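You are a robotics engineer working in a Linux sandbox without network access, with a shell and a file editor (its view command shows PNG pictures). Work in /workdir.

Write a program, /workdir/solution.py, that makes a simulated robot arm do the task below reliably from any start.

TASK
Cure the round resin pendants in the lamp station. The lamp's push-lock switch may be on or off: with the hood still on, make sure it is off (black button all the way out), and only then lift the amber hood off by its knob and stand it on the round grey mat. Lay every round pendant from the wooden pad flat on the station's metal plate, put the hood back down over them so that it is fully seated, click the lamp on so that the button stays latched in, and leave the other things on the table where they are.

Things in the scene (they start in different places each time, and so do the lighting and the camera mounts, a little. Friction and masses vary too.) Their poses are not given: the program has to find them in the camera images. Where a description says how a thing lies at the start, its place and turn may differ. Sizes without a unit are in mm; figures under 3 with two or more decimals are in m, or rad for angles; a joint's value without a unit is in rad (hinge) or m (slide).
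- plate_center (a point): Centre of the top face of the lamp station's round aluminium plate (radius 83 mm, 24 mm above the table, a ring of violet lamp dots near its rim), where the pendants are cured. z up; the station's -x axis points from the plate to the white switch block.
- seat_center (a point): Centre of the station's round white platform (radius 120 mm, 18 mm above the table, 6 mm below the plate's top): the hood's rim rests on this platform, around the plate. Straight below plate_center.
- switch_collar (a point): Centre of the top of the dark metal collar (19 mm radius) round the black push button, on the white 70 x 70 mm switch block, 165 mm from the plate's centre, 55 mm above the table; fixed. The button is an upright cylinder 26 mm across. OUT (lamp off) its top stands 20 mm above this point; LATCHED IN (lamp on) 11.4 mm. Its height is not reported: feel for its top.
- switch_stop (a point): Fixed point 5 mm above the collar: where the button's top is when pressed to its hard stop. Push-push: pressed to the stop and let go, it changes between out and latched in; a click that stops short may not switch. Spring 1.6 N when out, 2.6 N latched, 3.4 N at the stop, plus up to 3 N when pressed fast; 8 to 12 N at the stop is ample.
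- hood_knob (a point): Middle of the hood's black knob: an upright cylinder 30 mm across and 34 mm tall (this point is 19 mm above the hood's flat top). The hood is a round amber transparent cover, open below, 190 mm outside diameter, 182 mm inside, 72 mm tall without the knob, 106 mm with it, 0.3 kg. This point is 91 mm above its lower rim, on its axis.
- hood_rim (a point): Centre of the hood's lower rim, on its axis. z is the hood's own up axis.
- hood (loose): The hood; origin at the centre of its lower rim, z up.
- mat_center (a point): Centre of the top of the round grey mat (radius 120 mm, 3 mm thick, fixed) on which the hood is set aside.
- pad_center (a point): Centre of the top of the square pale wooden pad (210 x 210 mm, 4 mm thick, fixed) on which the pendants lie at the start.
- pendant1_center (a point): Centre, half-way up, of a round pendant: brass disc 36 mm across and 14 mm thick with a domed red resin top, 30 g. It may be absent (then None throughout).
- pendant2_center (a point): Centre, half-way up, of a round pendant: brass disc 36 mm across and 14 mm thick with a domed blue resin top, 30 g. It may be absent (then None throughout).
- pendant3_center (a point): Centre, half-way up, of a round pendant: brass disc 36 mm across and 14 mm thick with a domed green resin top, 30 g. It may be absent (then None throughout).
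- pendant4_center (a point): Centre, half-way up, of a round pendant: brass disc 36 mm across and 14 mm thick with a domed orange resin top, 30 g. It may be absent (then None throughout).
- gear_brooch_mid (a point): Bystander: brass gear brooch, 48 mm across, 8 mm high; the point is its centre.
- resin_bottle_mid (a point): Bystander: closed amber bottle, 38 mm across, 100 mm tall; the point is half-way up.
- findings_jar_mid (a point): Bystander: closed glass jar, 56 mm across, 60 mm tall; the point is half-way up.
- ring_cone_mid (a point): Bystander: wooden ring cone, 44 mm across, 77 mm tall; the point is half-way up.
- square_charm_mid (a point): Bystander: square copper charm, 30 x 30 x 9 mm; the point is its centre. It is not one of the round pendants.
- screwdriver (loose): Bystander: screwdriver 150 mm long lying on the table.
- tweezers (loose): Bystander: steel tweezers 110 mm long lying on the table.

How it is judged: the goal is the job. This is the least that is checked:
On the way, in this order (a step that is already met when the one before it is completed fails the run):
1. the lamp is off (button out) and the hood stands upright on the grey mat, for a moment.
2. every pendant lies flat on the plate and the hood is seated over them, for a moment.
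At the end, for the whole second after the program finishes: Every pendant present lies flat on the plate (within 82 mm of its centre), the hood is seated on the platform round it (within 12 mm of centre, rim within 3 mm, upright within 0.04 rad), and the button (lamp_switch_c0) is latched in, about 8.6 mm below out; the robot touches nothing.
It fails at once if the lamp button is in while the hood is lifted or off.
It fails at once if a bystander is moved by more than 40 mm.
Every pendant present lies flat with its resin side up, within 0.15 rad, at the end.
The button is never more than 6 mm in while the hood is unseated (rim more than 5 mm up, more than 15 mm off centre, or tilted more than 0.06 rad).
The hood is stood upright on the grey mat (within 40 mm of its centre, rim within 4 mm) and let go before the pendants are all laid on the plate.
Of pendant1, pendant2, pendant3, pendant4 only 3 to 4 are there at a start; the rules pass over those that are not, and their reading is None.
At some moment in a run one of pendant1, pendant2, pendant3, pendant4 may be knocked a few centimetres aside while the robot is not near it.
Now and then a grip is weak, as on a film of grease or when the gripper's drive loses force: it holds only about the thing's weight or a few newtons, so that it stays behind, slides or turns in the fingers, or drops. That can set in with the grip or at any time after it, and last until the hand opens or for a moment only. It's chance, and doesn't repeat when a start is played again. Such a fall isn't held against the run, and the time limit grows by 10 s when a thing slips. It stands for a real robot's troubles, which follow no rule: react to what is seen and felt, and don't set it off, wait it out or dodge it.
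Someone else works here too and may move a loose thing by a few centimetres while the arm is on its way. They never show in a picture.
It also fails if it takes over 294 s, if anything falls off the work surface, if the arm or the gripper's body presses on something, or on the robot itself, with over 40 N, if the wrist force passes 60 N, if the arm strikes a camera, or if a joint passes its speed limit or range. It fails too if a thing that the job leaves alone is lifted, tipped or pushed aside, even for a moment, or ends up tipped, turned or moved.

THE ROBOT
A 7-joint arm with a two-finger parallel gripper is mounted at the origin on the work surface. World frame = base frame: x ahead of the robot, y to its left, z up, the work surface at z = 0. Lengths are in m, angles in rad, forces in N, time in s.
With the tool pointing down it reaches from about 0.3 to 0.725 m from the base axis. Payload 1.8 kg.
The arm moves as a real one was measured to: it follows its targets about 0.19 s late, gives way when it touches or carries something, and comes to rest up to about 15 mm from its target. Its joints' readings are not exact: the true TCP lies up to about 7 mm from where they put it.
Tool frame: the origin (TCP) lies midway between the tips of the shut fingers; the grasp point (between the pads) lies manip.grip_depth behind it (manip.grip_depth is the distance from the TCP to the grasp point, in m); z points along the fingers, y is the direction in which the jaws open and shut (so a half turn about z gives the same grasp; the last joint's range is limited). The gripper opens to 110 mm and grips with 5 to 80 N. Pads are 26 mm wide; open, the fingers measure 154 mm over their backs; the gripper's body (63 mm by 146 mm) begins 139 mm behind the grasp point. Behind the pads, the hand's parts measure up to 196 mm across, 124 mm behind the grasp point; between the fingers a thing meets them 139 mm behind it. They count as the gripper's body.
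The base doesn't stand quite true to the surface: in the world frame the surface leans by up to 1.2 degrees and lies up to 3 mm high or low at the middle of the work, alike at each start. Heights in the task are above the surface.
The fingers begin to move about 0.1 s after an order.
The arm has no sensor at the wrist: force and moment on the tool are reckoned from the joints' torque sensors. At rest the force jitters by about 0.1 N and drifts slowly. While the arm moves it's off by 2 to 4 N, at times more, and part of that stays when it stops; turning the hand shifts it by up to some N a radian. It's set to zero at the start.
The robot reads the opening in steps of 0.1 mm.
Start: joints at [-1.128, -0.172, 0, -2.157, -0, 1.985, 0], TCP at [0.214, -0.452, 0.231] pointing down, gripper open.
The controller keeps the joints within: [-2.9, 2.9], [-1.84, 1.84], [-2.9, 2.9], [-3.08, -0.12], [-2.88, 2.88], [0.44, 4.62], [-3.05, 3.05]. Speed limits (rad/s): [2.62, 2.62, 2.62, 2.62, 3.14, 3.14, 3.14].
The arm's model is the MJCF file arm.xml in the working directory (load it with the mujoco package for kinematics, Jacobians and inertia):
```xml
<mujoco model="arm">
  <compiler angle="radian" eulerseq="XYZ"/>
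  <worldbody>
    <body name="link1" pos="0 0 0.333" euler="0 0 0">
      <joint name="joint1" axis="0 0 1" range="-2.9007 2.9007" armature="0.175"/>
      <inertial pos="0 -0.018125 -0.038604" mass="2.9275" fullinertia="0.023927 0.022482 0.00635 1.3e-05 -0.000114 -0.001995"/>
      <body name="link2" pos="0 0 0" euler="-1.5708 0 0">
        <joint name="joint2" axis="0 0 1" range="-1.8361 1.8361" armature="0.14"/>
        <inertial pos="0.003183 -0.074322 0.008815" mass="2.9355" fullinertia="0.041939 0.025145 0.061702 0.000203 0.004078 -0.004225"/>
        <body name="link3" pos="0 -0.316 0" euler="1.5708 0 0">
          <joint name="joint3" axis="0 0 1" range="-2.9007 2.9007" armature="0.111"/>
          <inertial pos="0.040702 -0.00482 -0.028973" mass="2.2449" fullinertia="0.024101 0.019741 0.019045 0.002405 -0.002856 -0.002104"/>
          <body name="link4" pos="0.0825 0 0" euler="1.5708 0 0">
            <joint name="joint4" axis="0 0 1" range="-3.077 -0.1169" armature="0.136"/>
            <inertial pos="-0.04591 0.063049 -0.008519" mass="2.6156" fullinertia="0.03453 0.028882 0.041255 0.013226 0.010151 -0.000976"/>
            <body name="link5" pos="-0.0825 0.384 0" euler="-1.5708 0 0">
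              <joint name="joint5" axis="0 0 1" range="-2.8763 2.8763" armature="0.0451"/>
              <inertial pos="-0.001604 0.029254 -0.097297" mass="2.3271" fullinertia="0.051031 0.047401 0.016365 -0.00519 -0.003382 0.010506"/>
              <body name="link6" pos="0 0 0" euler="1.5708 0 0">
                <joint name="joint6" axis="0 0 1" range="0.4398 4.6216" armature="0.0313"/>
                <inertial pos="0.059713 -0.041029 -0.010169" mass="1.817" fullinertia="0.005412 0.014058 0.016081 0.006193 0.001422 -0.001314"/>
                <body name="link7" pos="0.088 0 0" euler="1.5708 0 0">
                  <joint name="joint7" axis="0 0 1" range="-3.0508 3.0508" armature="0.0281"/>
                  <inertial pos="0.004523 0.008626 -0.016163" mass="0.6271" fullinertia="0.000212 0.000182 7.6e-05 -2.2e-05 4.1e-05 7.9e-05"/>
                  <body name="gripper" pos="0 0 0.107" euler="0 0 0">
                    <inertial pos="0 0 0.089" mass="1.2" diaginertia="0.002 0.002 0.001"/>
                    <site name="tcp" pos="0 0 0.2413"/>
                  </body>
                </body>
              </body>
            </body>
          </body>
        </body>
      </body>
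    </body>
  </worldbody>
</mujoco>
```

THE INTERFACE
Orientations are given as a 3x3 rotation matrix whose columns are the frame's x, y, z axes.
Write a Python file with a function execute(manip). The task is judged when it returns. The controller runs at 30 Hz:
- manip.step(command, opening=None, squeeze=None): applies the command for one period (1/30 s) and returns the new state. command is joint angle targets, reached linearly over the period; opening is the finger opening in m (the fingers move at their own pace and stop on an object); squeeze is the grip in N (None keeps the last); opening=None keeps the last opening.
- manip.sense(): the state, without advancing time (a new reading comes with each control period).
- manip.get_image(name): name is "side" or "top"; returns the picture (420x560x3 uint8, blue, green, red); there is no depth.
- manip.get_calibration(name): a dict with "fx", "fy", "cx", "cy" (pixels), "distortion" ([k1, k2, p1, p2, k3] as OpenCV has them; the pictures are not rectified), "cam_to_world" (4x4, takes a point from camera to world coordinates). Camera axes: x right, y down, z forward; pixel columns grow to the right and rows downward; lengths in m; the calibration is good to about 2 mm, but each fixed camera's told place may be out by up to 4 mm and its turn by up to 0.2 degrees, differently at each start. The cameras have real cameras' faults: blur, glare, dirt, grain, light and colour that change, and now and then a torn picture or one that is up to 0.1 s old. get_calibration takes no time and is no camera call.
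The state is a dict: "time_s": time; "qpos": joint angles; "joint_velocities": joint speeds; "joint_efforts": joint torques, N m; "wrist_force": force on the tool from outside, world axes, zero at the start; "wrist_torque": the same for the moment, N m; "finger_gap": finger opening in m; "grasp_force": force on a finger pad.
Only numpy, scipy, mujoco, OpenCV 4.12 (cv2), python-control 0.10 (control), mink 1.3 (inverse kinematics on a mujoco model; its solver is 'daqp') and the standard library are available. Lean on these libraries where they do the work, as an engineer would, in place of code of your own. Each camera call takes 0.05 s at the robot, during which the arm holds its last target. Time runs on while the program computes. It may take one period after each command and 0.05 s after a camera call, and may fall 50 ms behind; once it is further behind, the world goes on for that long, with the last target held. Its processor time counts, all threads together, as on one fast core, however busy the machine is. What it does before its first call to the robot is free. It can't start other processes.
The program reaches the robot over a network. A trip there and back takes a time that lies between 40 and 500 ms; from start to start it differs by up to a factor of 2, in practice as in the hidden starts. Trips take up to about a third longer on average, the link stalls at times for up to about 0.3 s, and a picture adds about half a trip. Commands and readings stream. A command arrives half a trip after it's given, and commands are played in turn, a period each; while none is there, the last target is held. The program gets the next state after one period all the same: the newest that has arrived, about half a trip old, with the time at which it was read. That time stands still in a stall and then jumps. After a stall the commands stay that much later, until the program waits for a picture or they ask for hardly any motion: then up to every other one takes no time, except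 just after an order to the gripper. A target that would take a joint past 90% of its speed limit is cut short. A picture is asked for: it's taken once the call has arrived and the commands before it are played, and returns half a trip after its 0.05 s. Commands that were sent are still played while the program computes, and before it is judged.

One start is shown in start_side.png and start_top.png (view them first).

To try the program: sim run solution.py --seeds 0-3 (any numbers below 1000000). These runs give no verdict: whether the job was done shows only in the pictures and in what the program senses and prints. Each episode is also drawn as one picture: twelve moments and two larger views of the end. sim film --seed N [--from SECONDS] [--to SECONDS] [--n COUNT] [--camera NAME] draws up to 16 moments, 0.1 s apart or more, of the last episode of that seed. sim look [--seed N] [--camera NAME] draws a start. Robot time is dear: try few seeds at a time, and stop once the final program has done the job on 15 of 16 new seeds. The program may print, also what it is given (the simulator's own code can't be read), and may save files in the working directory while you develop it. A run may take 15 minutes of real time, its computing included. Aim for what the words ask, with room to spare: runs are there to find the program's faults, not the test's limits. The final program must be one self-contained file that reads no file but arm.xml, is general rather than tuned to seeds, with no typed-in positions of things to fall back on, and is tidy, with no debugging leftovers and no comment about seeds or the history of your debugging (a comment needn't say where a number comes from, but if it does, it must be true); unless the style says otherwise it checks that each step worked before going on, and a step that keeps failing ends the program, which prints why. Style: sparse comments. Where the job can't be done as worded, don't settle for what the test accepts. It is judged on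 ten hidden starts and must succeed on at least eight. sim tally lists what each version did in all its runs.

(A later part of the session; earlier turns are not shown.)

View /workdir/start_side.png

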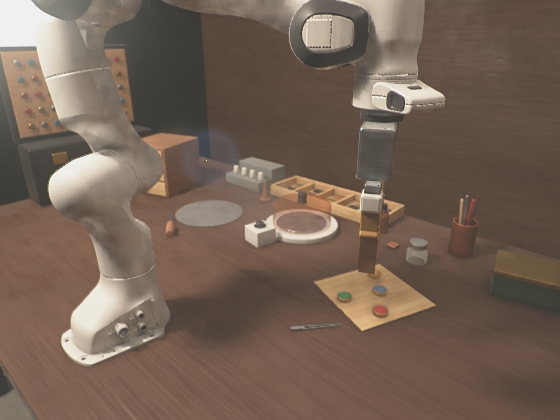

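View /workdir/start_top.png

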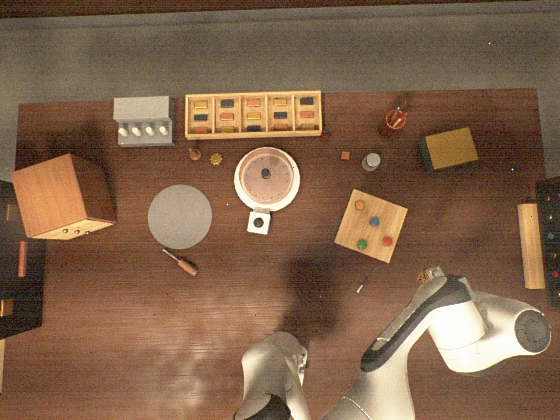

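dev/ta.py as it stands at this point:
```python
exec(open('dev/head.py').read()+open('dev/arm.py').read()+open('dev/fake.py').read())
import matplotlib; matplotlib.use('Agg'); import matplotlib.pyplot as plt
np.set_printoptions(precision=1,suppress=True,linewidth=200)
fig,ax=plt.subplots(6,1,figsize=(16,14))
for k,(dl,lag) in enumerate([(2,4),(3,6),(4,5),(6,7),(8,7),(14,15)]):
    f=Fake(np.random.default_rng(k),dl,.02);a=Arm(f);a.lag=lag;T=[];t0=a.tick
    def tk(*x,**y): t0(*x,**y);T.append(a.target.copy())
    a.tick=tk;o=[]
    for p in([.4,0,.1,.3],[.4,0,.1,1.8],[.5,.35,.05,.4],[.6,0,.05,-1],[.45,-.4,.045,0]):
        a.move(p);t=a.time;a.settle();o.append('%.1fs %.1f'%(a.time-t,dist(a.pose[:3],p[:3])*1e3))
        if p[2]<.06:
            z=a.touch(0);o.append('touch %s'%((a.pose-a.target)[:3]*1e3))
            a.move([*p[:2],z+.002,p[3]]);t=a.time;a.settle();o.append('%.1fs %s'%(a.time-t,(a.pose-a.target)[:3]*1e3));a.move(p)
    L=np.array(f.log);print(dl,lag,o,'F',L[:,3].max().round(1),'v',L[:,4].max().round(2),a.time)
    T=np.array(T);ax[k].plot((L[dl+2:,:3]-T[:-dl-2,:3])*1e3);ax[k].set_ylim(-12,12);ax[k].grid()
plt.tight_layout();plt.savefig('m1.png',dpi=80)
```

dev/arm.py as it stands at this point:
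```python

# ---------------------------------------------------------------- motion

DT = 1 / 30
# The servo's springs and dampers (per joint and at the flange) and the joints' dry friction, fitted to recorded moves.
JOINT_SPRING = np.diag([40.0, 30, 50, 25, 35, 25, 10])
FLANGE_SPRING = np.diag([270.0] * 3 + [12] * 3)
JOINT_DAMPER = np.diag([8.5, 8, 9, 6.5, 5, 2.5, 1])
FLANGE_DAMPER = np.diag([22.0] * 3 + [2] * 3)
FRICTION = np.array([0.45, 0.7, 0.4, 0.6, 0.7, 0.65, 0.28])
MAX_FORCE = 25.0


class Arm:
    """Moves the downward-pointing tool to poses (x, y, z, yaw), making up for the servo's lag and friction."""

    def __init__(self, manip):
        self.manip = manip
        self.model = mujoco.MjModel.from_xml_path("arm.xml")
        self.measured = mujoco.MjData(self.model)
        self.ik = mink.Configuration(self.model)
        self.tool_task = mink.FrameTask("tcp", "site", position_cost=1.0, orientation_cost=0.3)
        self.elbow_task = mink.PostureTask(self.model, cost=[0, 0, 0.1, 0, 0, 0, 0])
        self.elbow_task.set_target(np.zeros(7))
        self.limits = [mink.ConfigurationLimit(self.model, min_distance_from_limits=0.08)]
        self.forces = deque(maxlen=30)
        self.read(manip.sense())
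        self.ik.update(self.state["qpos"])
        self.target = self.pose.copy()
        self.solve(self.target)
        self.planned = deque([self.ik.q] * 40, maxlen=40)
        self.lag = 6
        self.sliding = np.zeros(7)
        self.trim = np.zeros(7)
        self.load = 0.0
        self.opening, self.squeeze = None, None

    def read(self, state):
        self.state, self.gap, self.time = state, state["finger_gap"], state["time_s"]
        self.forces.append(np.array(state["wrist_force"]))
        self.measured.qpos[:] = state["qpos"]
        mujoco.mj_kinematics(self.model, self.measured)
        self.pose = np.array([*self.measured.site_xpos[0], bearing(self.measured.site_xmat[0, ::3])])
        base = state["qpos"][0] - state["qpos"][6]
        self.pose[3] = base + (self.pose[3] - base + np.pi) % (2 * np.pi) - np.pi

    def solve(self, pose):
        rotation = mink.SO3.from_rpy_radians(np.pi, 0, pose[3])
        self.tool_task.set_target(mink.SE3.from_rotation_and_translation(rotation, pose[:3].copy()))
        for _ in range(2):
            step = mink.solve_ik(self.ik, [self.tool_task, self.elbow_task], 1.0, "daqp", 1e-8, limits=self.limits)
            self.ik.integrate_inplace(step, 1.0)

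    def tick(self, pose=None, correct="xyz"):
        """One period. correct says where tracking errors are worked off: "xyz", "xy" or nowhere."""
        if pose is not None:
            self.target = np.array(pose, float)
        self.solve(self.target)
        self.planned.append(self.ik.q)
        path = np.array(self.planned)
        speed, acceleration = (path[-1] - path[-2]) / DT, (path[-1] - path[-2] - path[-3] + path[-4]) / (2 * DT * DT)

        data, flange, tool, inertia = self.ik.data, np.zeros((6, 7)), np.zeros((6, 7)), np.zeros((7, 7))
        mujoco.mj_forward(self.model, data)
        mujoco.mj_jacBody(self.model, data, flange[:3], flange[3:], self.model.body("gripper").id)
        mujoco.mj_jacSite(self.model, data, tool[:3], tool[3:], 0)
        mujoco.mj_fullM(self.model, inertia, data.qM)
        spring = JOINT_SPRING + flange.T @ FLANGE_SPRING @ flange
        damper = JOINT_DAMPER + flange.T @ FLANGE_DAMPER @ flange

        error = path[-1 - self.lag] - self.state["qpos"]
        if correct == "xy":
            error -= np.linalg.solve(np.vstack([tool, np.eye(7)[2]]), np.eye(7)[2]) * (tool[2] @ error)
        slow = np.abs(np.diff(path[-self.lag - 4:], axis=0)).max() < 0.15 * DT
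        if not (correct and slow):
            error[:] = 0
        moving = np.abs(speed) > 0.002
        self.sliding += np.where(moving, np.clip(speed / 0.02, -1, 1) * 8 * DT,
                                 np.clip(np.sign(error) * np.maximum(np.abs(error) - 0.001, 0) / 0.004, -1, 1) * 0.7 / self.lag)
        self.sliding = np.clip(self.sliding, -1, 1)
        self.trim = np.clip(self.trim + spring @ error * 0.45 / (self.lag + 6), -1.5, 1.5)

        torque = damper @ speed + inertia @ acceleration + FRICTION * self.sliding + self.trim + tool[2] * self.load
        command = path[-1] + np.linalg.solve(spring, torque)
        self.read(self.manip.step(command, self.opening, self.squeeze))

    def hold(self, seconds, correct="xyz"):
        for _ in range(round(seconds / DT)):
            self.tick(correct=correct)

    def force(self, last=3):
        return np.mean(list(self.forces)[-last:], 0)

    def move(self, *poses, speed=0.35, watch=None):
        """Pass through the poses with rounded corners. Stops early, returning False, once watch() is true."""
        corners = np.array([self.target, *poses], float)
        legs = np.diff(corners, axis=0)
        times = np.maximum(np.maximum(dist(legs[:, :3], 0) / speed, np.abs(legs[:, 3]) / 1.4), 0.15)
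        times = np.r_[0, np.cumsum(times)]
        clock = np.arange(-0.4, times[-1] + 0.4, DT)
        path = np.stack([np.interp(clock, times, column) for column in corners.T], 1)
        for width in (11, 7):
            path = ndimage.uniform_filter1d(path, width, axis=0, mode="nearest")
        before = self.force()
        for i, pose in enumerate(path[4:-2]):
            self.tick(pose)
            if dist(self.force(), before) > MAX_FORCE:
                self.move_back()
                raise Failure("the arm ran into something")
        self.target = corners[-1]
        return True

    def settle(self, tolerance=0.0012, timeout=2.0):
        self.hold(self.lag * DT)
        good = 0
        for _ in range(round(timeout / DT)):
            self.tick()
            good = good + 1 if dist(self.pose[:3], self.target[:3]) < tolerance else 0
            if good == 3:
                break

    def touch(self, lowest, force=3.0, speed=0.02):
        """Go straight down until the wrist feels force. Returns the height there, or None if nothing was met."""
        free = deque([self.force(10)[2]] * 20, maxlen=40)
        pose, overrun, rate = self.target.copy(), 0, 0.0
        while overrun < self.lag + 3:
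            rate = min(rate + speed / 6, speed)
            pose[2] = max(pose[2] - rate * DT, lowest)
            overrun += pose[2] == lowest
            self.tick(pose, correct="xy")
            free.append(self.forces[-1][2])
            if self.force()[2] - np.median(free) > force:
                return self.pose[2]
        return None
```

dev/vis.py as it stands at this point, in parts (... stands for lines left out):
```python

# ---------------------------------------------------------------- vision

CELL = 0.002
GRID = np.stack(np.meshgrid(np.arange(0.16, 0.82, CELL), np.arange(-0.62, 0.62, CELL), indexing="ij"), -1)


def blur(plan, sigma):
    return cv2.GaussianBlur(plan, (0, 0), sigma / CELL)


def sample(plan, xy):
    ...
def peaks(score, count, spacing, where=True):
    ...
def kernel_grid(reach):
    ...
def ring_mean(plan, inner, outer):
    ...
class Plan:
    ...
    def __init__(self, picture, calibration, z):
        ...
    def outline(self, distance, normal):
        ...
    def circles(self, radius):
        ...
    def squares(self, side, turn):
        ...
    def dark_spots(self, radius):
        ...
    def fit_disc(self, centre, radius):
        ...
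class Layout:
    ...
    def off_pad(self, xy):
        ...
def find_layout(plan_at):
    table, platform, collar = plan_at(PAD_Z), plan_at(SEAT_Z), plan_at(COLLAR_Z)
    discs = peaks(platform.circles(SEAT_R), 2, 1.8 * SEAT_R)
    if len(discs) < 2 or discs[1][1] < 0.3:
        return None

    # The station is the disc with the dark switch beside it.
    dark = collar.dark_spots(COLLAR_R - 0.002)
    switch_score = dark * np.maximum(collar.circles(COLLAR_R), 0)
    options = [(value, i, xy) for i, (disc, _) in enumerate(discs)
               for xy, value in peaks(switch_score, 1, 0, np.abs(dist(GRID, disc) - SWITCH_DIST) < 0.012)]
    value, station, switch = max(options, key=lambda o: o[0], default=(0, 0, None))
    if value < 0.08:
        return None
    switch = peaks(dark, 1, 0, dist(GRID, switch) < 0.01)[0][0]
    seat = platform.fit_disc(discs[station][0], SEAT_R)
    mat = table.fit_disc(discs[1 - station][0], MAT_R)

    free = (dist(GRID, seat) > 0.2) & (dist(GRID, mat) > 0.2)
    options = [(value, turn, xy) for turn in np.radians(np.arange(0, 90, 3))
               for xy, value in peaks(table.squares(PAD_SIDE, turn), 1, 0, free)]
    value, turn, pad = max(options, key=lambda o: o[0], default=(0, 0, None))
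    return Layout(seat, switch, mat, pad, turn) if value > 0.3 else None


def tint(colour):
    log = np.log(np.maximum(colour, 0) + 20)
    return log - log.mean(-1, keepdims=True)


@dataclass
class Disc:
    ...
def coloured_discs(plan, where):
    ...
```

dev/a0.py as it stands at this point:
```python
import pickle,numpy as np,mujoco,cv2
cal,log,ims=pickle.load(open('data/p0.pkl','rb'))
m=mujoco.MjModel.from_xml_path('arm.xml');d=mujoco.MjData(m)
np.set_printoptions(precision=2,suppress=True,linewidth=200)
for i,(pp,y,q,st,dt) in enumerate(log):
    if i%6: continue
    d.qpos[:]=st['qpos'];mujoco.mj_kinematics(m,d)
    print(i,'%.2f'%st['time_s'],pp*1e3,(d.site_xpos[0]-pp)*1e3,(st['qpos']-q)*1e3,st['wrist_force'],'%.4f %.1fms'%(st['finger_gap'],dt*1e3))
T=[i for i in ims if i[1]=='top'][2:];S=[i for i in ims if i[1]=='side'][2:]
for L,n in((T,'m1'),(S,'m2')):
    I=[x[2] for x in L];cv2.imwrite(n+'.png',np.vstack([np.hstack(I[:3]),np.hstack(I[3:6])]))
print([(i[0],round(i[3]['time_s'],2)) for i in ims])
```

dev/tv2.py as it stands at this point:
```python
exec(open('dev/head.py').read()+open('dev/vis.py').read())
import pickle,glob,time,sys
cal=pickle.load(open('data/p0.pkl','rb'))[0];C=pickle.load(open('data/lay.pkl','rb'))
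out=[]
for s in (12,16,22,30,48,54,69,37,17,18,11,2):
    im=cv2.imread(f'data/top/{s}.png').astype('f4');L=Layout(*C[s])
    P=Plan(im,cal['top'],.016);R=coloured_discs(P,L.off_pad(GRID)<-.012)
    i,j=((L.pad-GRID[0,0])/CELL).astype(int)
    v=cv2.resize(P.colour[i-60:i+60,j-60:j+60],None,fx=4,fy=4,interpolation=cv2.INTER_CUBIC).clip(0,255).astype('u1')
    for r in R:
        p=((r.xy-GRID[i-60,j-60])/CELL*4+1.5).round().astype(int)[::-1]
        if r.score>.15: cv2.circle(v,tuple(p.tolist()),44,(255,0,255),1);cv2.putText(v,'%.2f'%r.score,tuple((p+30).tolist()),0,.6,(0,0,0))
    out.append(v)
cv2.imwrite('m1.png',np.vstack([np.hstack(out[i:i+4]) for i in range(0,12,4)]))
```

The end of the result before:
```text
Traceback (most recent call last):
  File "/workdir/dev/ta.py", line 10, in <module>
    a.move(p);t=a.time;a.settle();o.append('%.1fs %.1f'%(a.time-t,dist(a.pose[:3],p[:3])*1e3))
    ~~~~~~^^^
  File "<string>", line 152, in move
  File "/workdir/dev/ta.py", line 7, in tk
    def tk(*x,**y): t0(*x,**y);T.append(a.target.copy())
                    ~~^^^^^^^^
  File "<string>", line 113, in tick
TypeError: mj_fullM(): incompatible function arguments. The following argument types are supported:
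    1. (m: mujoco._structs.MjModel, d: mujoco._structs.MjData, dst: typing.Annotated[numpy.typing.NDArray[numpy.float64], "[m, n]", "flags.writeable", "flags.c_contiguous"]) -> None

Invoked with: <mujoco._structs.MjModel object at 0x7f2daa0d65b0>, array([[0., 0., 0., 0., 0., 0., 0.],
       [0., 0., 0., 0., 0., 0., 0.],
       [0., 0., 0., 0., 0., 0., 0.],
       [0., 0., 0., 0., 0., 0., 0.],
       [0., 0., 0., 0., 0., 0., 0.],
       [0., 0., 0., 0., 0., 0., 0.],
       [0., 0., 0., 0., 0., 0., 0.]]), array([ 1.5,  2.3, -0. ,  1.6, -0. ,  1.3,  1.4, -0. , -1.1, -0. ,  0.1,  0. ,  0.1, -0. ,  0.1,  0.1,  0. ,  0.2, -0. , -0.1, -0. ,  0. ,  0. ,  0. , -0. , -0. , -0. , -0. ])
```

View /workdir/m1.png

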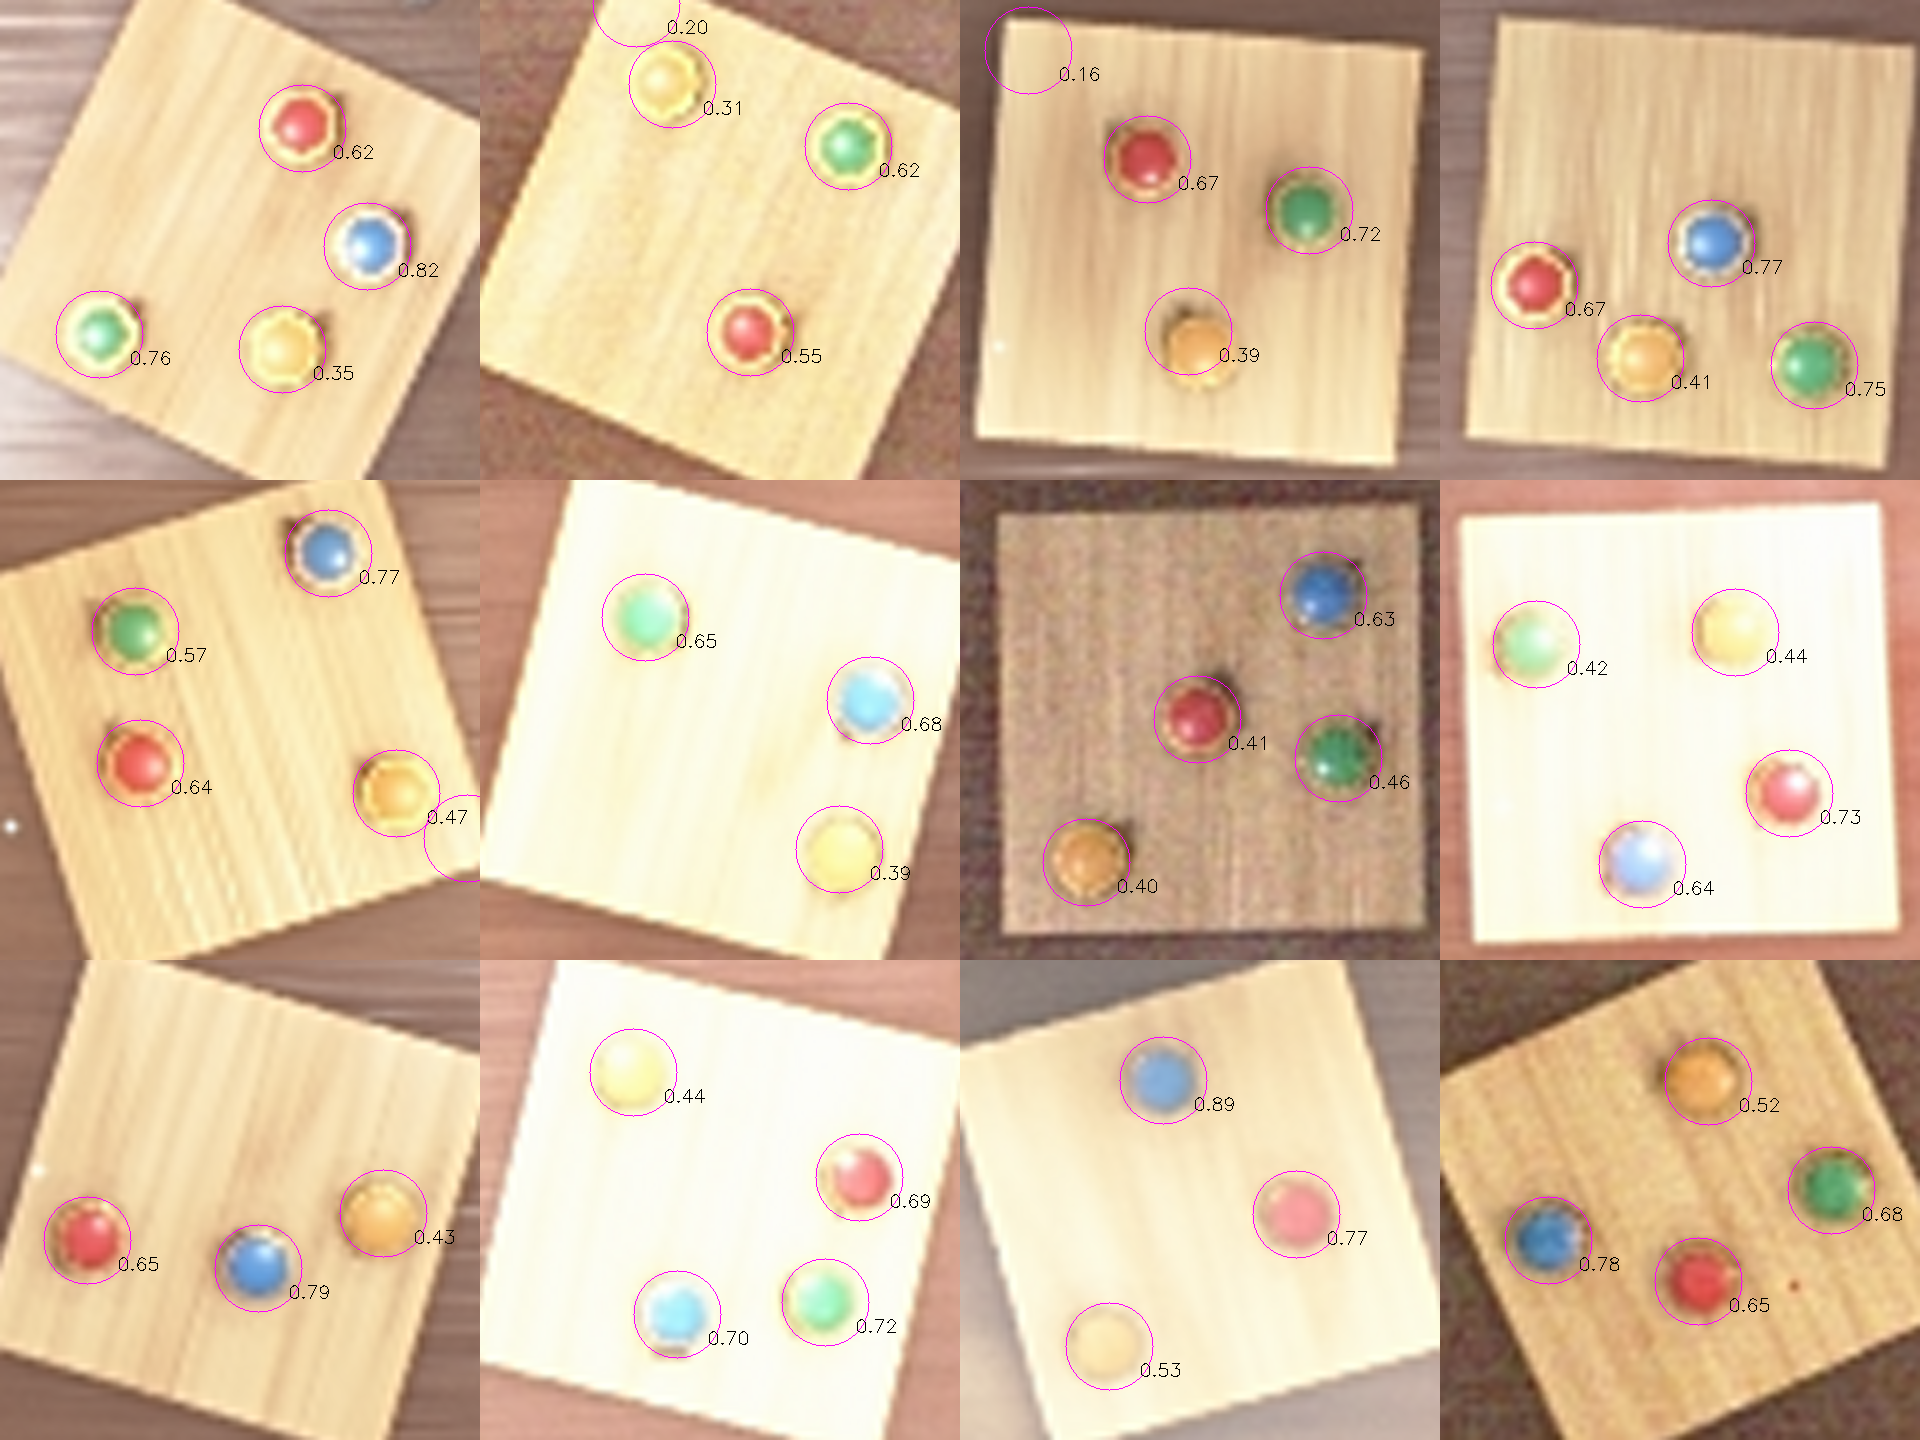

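```bash
cd /workdir; python3 - <<'E'
s=open('dev/arm.py').read()
s=s.replace("data, flange, tool, inertia = self.ik.data, np.zeros((6, 7)), np.zeros((6, 7)), np.zeros((7, 7))","data, flange, tool, inertial = self.ik.data, np.zeros((6, 7)), np.zeros((6, 7)), np.zeros(7)")
s=s.replace("mujoco.mj_fullM(self.model, inertia, data.qM)","mujoco.mj_mulM(self.model, data, inertial, acceleration)").replace("inertia @ acceleration","inertial")
open('dev/arm.py','w').write(s)
E
python3 dev/ta.py
```

View /workdir/m1.png

```text
2 4 ['1.7s 0.6', '1.7s 1.1', '0.2s 0.6', 'touch [0.4 1.1 3.6]', '0.7s [ 0.4  0.3 -0.7]', '1.6s 0.9', 'touch [ 1.2 -0.   3.6]', '0.7s [ 0.7 -0.1 -0.7]', '2.1s 1.0', 'touch [ 0.2 -0.3  2.6]', '0.8s [ 0.2 -0.3 -0.8]'] F 5.7 v 2.05 28.06666666665738
3 6 ['1.1s 1.0', '0.3s 1.0', '1.3s 1.0', 'touch [1.3 0.8 6.3]', '1.8s [-0.5 -0.3 -0.9]', '1.7s 1.1', 'touch [2.7 0.1 5. ]', '1.7s [-0.4  0.1 -0.9]', '1.8s 1.1', 'touch [ 2.5 -2.2  5.3]', '1.7s [-0.3  0.4 -0.9]'] F 6.1 v 2.11 30.29999999998868
4 5 ['0.7s 0.9', '0.9s 0.9', '1.0s 0.6', 'touch [1.  0.9 5.6]', '0.9s [ 0.3  0.2 -0.9]', '0.8s 1.1', 'touch [ 0.9 -0.2  5.6]', '0.9s [-0.3 -0.2 -1. ]', '0.8s 0.7', 'touch [1.5 0.  5.9]', '0.8s [ 0.2 -0.1 -0.9]'] F 5.8 v 2.09 25.76666666665947
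6 7 ['0.3s 0.9', '0.3s 1.1', '0.3s 0.8', 'touch [ 3.   2.1 11.5]', '2.2s [-0.6 -0.5 -1.8]', '1.1s 0.9', 'touch [1.5 0.4 6.3]', '1.0s [-0.2  0.1 -1. ]', '1.1s 0.9', 'touch [ 1.6 -0.7  6.6]', '1.0s [-0.   0.2 -1. ]'] F 6.1 v 2.04 26.766666666658562
8 7 ['0.9s 1.0', '0.3s 0.5', '0.6s 0.7', 'touch [0.2 0.1 6.2]', '1.2s [-0.5 -0.3 -0.7]', '0.6s 0.4', 'touch [0.4 0.1 6.9]', '1.1s [-0.7  0.  -0.6]', '0.3s 1.0', 'touch [0.8 0.3 7.3]', '1.3s [-0.6  0.3 -0.7]'] F 6.0 v 2.01 25.43333333332644
14 15 ['0.8s 0.9', '0.6s 0.4', '0.7s 0.7', 'touch [ 0.7  0.7 11.6]', '2.5s [-0.9 -0.6 -2. ]', '1.9s 1.1', 'touch [ 0.2  1.1 10.9]', '2.5s [-1.6 -0.  -1.9]', '1.9s 1.1', 'touch [ 0.9  0.7 11.2]', '2.5s [-1.2  1.  -1.9]'] F 6.1 v 2.02 33.13333333331944
```

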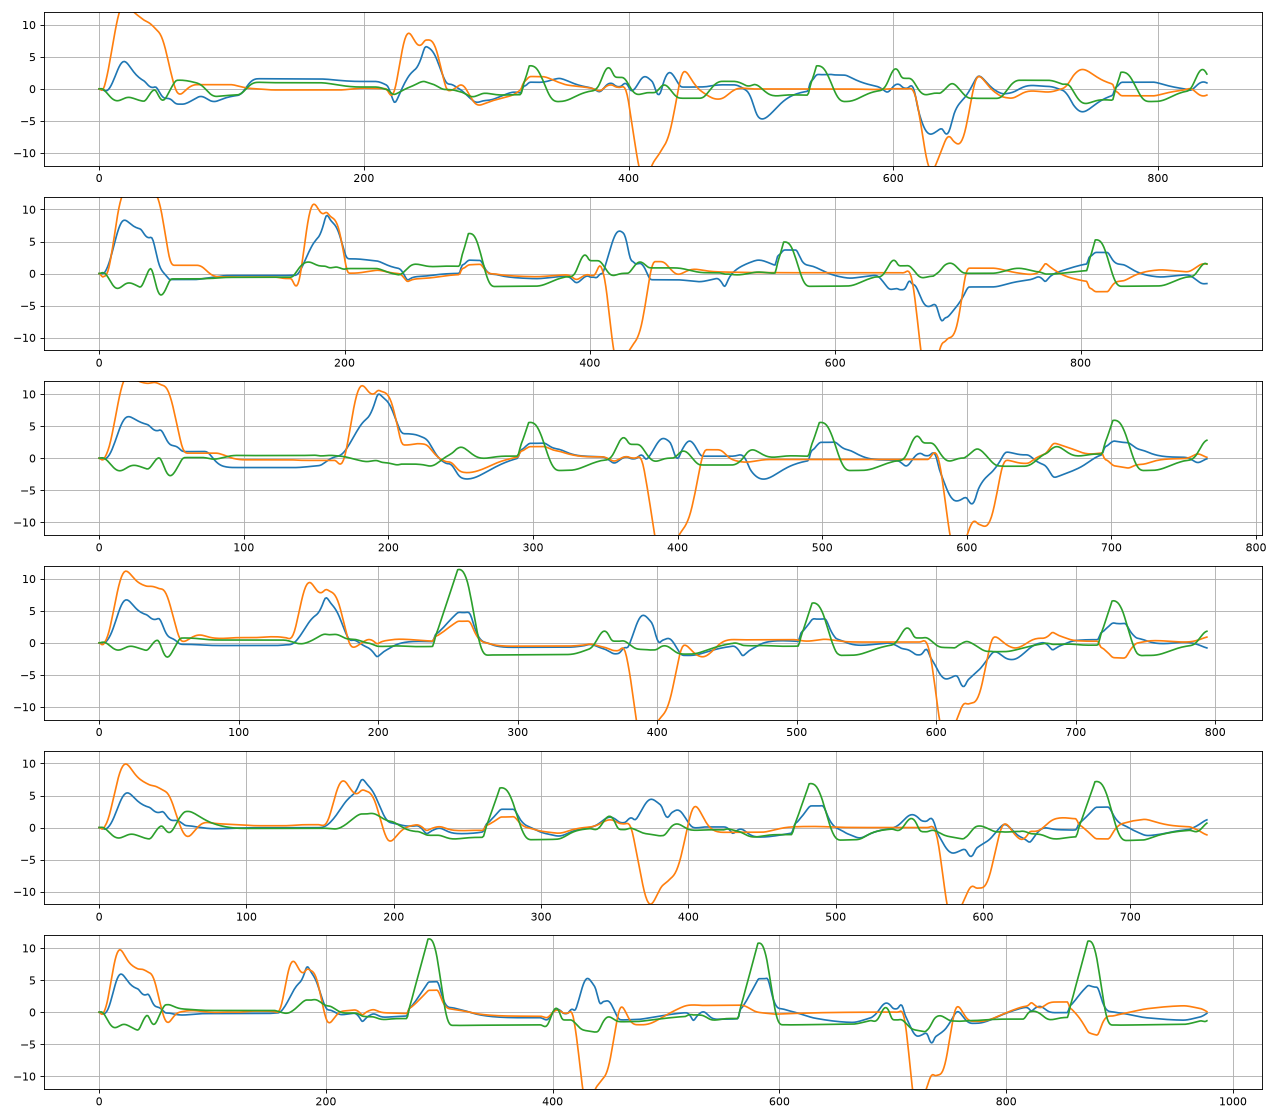

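```bash
cd /workdir; cat > dev/p1tail.py <<'E'

def execute(manip):
    import pickle
    np.set_printoptions(precision=4,suppress=True)
    a=Arm(manip);cal=manip.get_calibration('top');log=[];ims=[];t0=a.tick
    def tk(*x,**y): t0(*x,**y);log.append((a.target.copy(),a.pose.copy(),a.state,a.ik.q))
    a.tick=tk
    I=[];ts=[]
    for i in range(3): I.append(manip.get_image('top'));ts.append(manip.sense()['time_s'])
    im=np.median(I,0).astype('f4');print(ts)
    L=find_layout(lambda z:Plan(im,cal,z));print(L)
    def P(*x): print('%.1f'%a.time,*x,'pose',a.pose,'gap %.4f'%a.gap,a.state['grasp_force'],a.force(6))
    def jaw(o,s=15,t=.9,c=''): a.opening,a.squeeze=o,s;a.hold(t,correct=c)
    try:
        yaw=bearing(L.seat-L.switch);x,y=L.switch
        a.opening=.056;a.tick();P('start')
        a.move([.33,-.25,.2,-.6],[x,y,.15,yaw],[x,y,.075,yaw]);a.settle();P('hover')
        z=a.touch(.03);P('block',z)
        a.move([x,y,z+.010,yaw]);a.settle();P('up')
        jaw(0);P('closed');jaw(0,15,.5);P('closed');xy=a.pose[:2].copy()
        a.target[:2]=xy;jaw(.056,t=.4)
        yaw2=yaw+np.pi/2*(1 if yaw<bearing(xy) else -1)
        a.move([*xy,z+.010,yaw2]);a.settle();P('turned')
        jaw(0);P('closed');xy=a.pose[:2].copy();a.target[:2]=xy;jaw(.031,t=.5);a.settle();P('eased')
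        zc=a.touch(.03);P('collar',zc)
        a.move([*xy,zc+.0157,yaw2]);a.settle();P('test height');jaw(0);P('closed');jaw(.04,t=.3)
        a.move([*xy,zc+.028,yaw2]);jaw(0,t=.6,c='xyz');a.settle();P('above')
        for k in range(2):
            zs=a.touch(zc-.03,force=9,speed=.012);P('stop',zs);a.hold(.3,'');P('held')
            a.move([*xy,zc+.028,yaw2],speed=.04);jaw(.04,t=.3)
            a.move([*xy,zc+.0157,yaw2]);a.settle();P('test height');jaw(0);P('closed');jaw(.04,t=.3)
            ims.append(manip.get_image('side'))
            a.move([*xy,zc+.028,yaw2]);jaw(0,t=.6,c='xyz');a.settle();P('above')
    finally:
        pickle.dump((log,ims),open('data/p1.pkl','wb'))
E
cat dev/head.py dev/vis.py dev/arm.py dev/p1tail.py > dev/probe1.py; sim run dev/probe1.py --seeds 9
cat > dev/a2.py <<'E'
import pickle,numpy as np
import matplotlib; matplotlib.use('Agg'); import matplotlib.pyplot as plt
log,ims=pickle.load(open('data/p1.pkl','rb'))
T=np.array([l[0] for l in log]);P=np.array([l[1] for l in log]);t=np.array([l[2]['time_s'] for l in log]);F=np.array([l[2]['wrist_force'] for l in log])
fig,a=plt.subplots(5,1,figsize=(18,15))
a[0].plot(t,T[:,2]*1e3,t,P[:,2]*1e3);a[0].set_ylim(35,95)
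a[1].plot(t[5:],(P[5:,:3]-T[:-5,:3])*1e3);a[1].set_ylim(-10,10)
a[2].plot(t,F);a[3].plot(t,[l[2]['finger_gap']*1e3 for l in log],t,[l[2]['grasp_force'] for l in log])
a[4].plot(t[5:],(np.array([l[2]['qpos'] for l in log])[5:]-np.array([l[3] for l in log])[:-5])*1e3);a[4].set_ylim(-25,25);a[4].legend('1234567')
for x in a:x.grid()
plt.tight_layout();plt.savefig('m1.png',dpi=90)
E
python3 dev/a2.py
```

View /workdir/m1.png

```text
seed 9: stopped at 28.64 s: the program stopped with an error, or used up its computing time (28.64 s, 2.38 s of it while the program computed)
  peaks (forces smoothed over 0.04 s; joint_speed as a share of its limit): {'wrist_N': 28.41, 'joint_speed': 0.46}
  printed:
    Traceback (most recent call last):
      File "/workdir/dev/probe1.py", line 370, in execute
        a.move([*xy,zc+.028,yaw2],speed=.04);jaw(.04,t=.3)
        ~~~~~~^^^^^^^^^^^^^^^^^^^^^^^^^^^^^^
      File "/workdir/dev/probe1.py", line 314, in move
        self.move_back()
        ^^^^^^^^^^^^^^
    AttributeError: 'Arm' object has no attribute 'move_back'
    [0.1333, 0.2833, 0.4583]
    Layout(seat=array([ 0.592 , -0.1059]), switch=array([ 0.432 , -0.1435]), mat=array([0.4539, 0.3276]), pad=array([ 0.4392, -0.3658]), pad_turn=np.float64(1.3089969389957472))
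    2.9 start pose [ 0.2146 -0.4523  0.2321 -1.1277] gap 0.1106 0.0 [-0.2269 -0.1203 -0.0132]
    6.5 hover pose [ 0.4315 -0.1431  0.076   0.2271] gap 0.0560 0.0 [-0.7986  1.1504 -1.6489]
    8.1 block 0.04946604983422795 pose [ 0.432  -0.1435  0.0495  0.2301] gap 0.0560 2.6848620664532064 [-1.8116  1.1606  1.4475]
    9.7 up pose [ 0.4327 -0.1437  0.0587  0.2309] gap 0.0560 0.0 [-0.5269  1.3604 -1.3454]
    10.6 closed pose [ 0.4339 -0.1503  0.0603  0.2299] gap 0.0222 14.977597296237946 [ 1.3049 -2.0151 -5.5942]
    11.1 closed pose [ 0.4339 -0.1503  0.0603  0.2299] gap 0.0222 14.977763006463647 [ 1.2508 -2.0286 -5.578 ]
    14.7 turned pose [ 0.4336 -0.1506  0.0584 -1.3351] gap 0.0560 0.0 [ 0.1542 -1.2939 -1.3456]
    15.6 closed pose [ 0.4337 -0.1505  0.0584 -1.336 ] gap 0.0225 14.998001866042614 [ 0.2189 -1.1257 -0.9605]
    16.4 eased pose [ 0.4336 -0.1507  0.0585 -1.3366] gap 0.0310 0.0 [ 0.0711 -0.8991 -0.7136]
    17.0 collar 0.05243815963666751 pose [ 0.4335 -0.1505  0.0524 -1.3378] gap 0.0310 4.616041295957984 [-0.5665 -1.1248  1.721 ]
    18.7 test height pose [ 0.4345 -0.1507  0.0675 -1.3395] gap 0.0310 0.0 [-0.6771 -0.2936 -1.389 ]
    19.6 closed pose [ 0.4342 -0.1506  0.0679 -1.3404] gap 0.0004 0.0 [-0.514  -0.6353 -1.0493]
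    21.6 above pose [ 0.4335 -0.1504  0.0809 -1.3403] gap 0.0004 0.0 [ 0.5173 -0.4763 -1.2811]
    26.8 stop None pose [ 0.4335 -0.1503  0.0565 -1.3403] gap 0.0004 13.12491744698491 [-8.6574  2.4795 25.0121]
    27.1 held pose [ 0.4335 -0.1503  0.0565 -1.3402] gap 0.0004 13.10950093291467 [-9.0337  2.641  25.7607]
seed 9 drawn, picture: /workdir/pics/film_2_9.png
1 run
```

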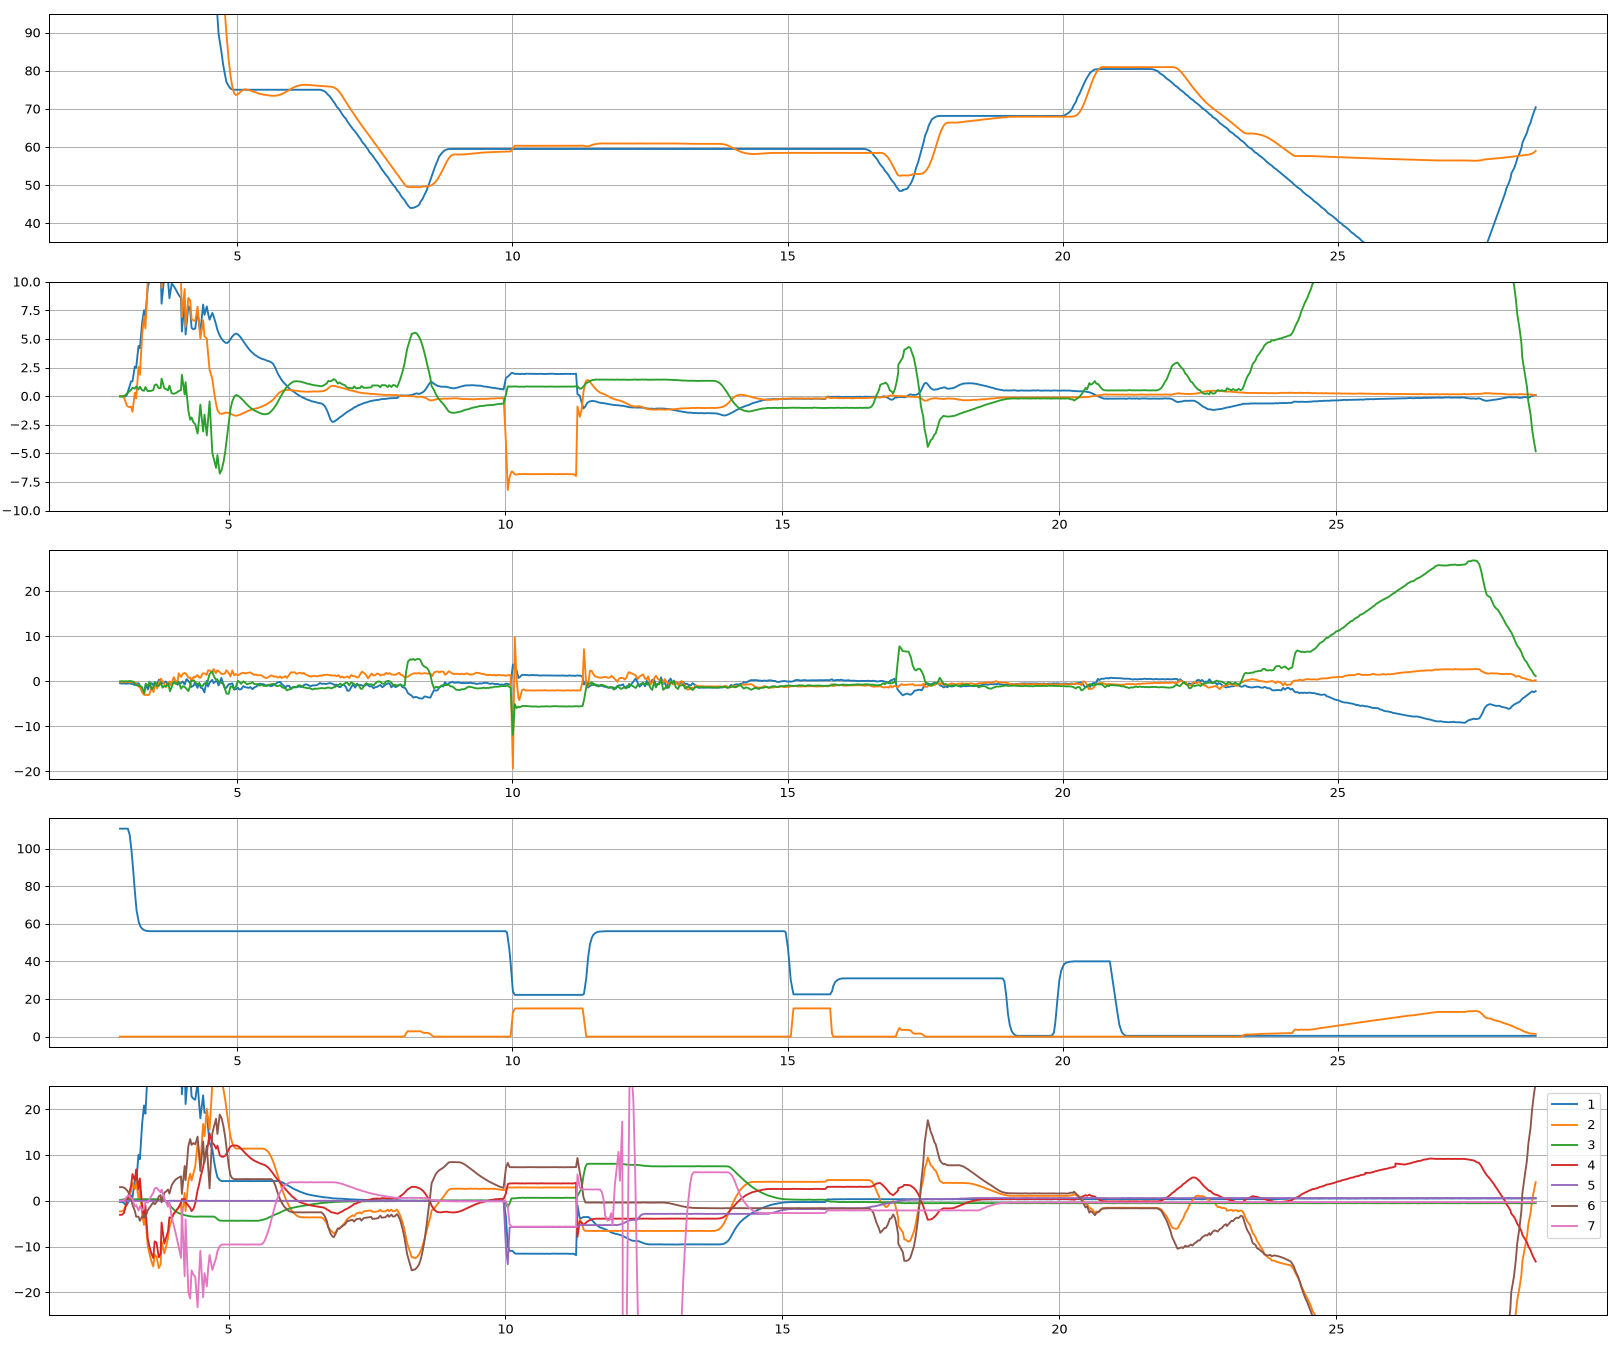

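```bash
cd /workdir; python3 - <<'E'
s=open('dev/vis.py').read()
s=s.replace("np.arange(-0.62, 0.62, CELL)","np.arange(-0.66, 0.66, CELL)")
s=s.replace("collar.circles(COLLAR_R), 0)","collar.circles(COLLAR_R), 0)").replace("plan_at(COLLAR_Z)","plan_at(COLLAR_Z + 0.004)")
a=s.index("def tint(colour)")
s=s[:a]+'''def find_clutter(table, layout):
    """Cells taken by things other than the station, the mat and the pad."""
    colour = blur(table.colour, 0.002)
    ground = cv2.medianBlur(np.clip(colour, 0, 255).astype(np.uint8), 45).astype(np.float32)
    odd = dist(colour, ground) / (dist(ground, 0) + 30) > 0.17
    odd &= (layout.off_pad(GRID) > 0.008) & (np.abs(dist(GRID, layout.mat) - MAT_R) > 0.006)
    odd &= (dist(GRID, layout.seat) > SEAT_R + 0.015) & (dist(GRID, layout.switch) > BLOCK_SIDE)
    return ndimage.binary_opening(odd, np.ones((3, 3)))


def tint(colour):
    log = np.log(np.maximum(colour, 0) + 20)
    return log - log.mean(-1, keepdims=True)


def colour_name(shade):
    blue, green, red = shade
    hue = np.degrees(np.arctan2(0.866 * (green - blue), 1.5 * red))
    centres = {"red": 0, "orange": 45, "green": 120, "blue": -150}
    return min(centres, key=lambda name: abs((hue - centres[name] + 180) % 360 - 180))


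@dataclass
class Disc:
    xy: np.ndarray
    score: float
    colour: str


def coloured_discs(plan, where):
    """Pendant-sized round things whose colour stands out from the ground all round, best first."""
    roundness = (plan.circles(PENDANT_D / 2) + plan.circles(0.4 * PENDANT_D)) / 2
    tints = tint(ring_mean(plan.colour, 0, 0.005))
    blobs = ring_mean(tint(plan.colour), 0, 0.015)
    around = unit(np.linspace(0, 2 * np.pi, 16, endpoint=False)).T
    found = []
    for xy, value in peaks(roundness, 80, 0.01, where & (roundness > 0.2)):
        top, ground = (np.stack([sample(tints[..., k], xy + r * around) for k in range(3)], -1)
                       for r in (0.008, 0.029))
        top = np.median(top, 0)
        score = value * np.tanh(np.percentile(dist(top, ground), 15) / 0.08)
        if score > 0.15:
            shifts = np.moveaxis(kernel_grid(0), 0, -1).reshape(-1, 2) * 0.75
            toward = (top - np.median(ground, 0)).astype(np.float32)
            middle = xy + shifts[np.argmax(sample(blobs @ toward, xy + shifts))]
            found.append(Disc((xy + middle) / 2, score, colour_name(top)))
    best = []
    for disc in sorted(found, key=lambda d: -d.score):
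        if all(dist(disc.xy, other.xy) > 0.75 * PENDANT_D for other in best):
            best.append(disc)
    return best
'''
open('dev/vis.py','w').write(s)
E
cat > dev/tv3.py <<'E'
exec(open('dev/head.py').read()+open('dev/vis.py').read())
import pickle,glob,time,sys
cal=pickle.load(open('data/p0.pkl','rb'))[0];C=pickle.load(open('data/lay.pkl','rb'))
out=[];Y=[]
for s in range(80):
    im=cv2.imread(f'data/top/{s}.png').astype('f4');L=Layout(*C[s])
    P=Plan(im,cal['top'],.016);R=coloured_discs(P,L.off_pad(GRID)<-.02)
    R=[r for r in R if r.score>.25];Y+=[[*r.xy,L.off_pad(r.xy),min(dist(r.xy,o.xy) for o in R if o is not r)] for r in R]
    if len(R) not in(3,4) or len({r.colour for r in R})!=len(R): print(s,R)
    if s in (0,1,2,7,8,9,11,14,16,24,31,37,38,39,58,69,13,5,57,51):
        T=Plan(im,cal['top'],PAD_Z);c=find_clutter(T,L);v=T.colour.clip(0,255).astype('u1');v[c]=v[c]*.5+np.array([0,127,0])
        v[:,[int((y+.66)/CELL) for y in (.5,.6)]]=255
        out.append(cv2.resize(v[::-1,::-1],None,fx=.75,fy=.75))
Y=np.array(Y);print(Y.min(0),Y.max(0))
cv2.imwrite('m1.png',np.vstack([np.hstack(out[i:i+4]) for i in range(0,20,4)]))
E
python3 dev/tv3.py
```

View /workdir/m1.png

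```text
[ 0.29662134 -0.511647   -0.10182337  0.06329323] [ 0.65560794  0.49105151 -0.02418552  0.12899864]
```

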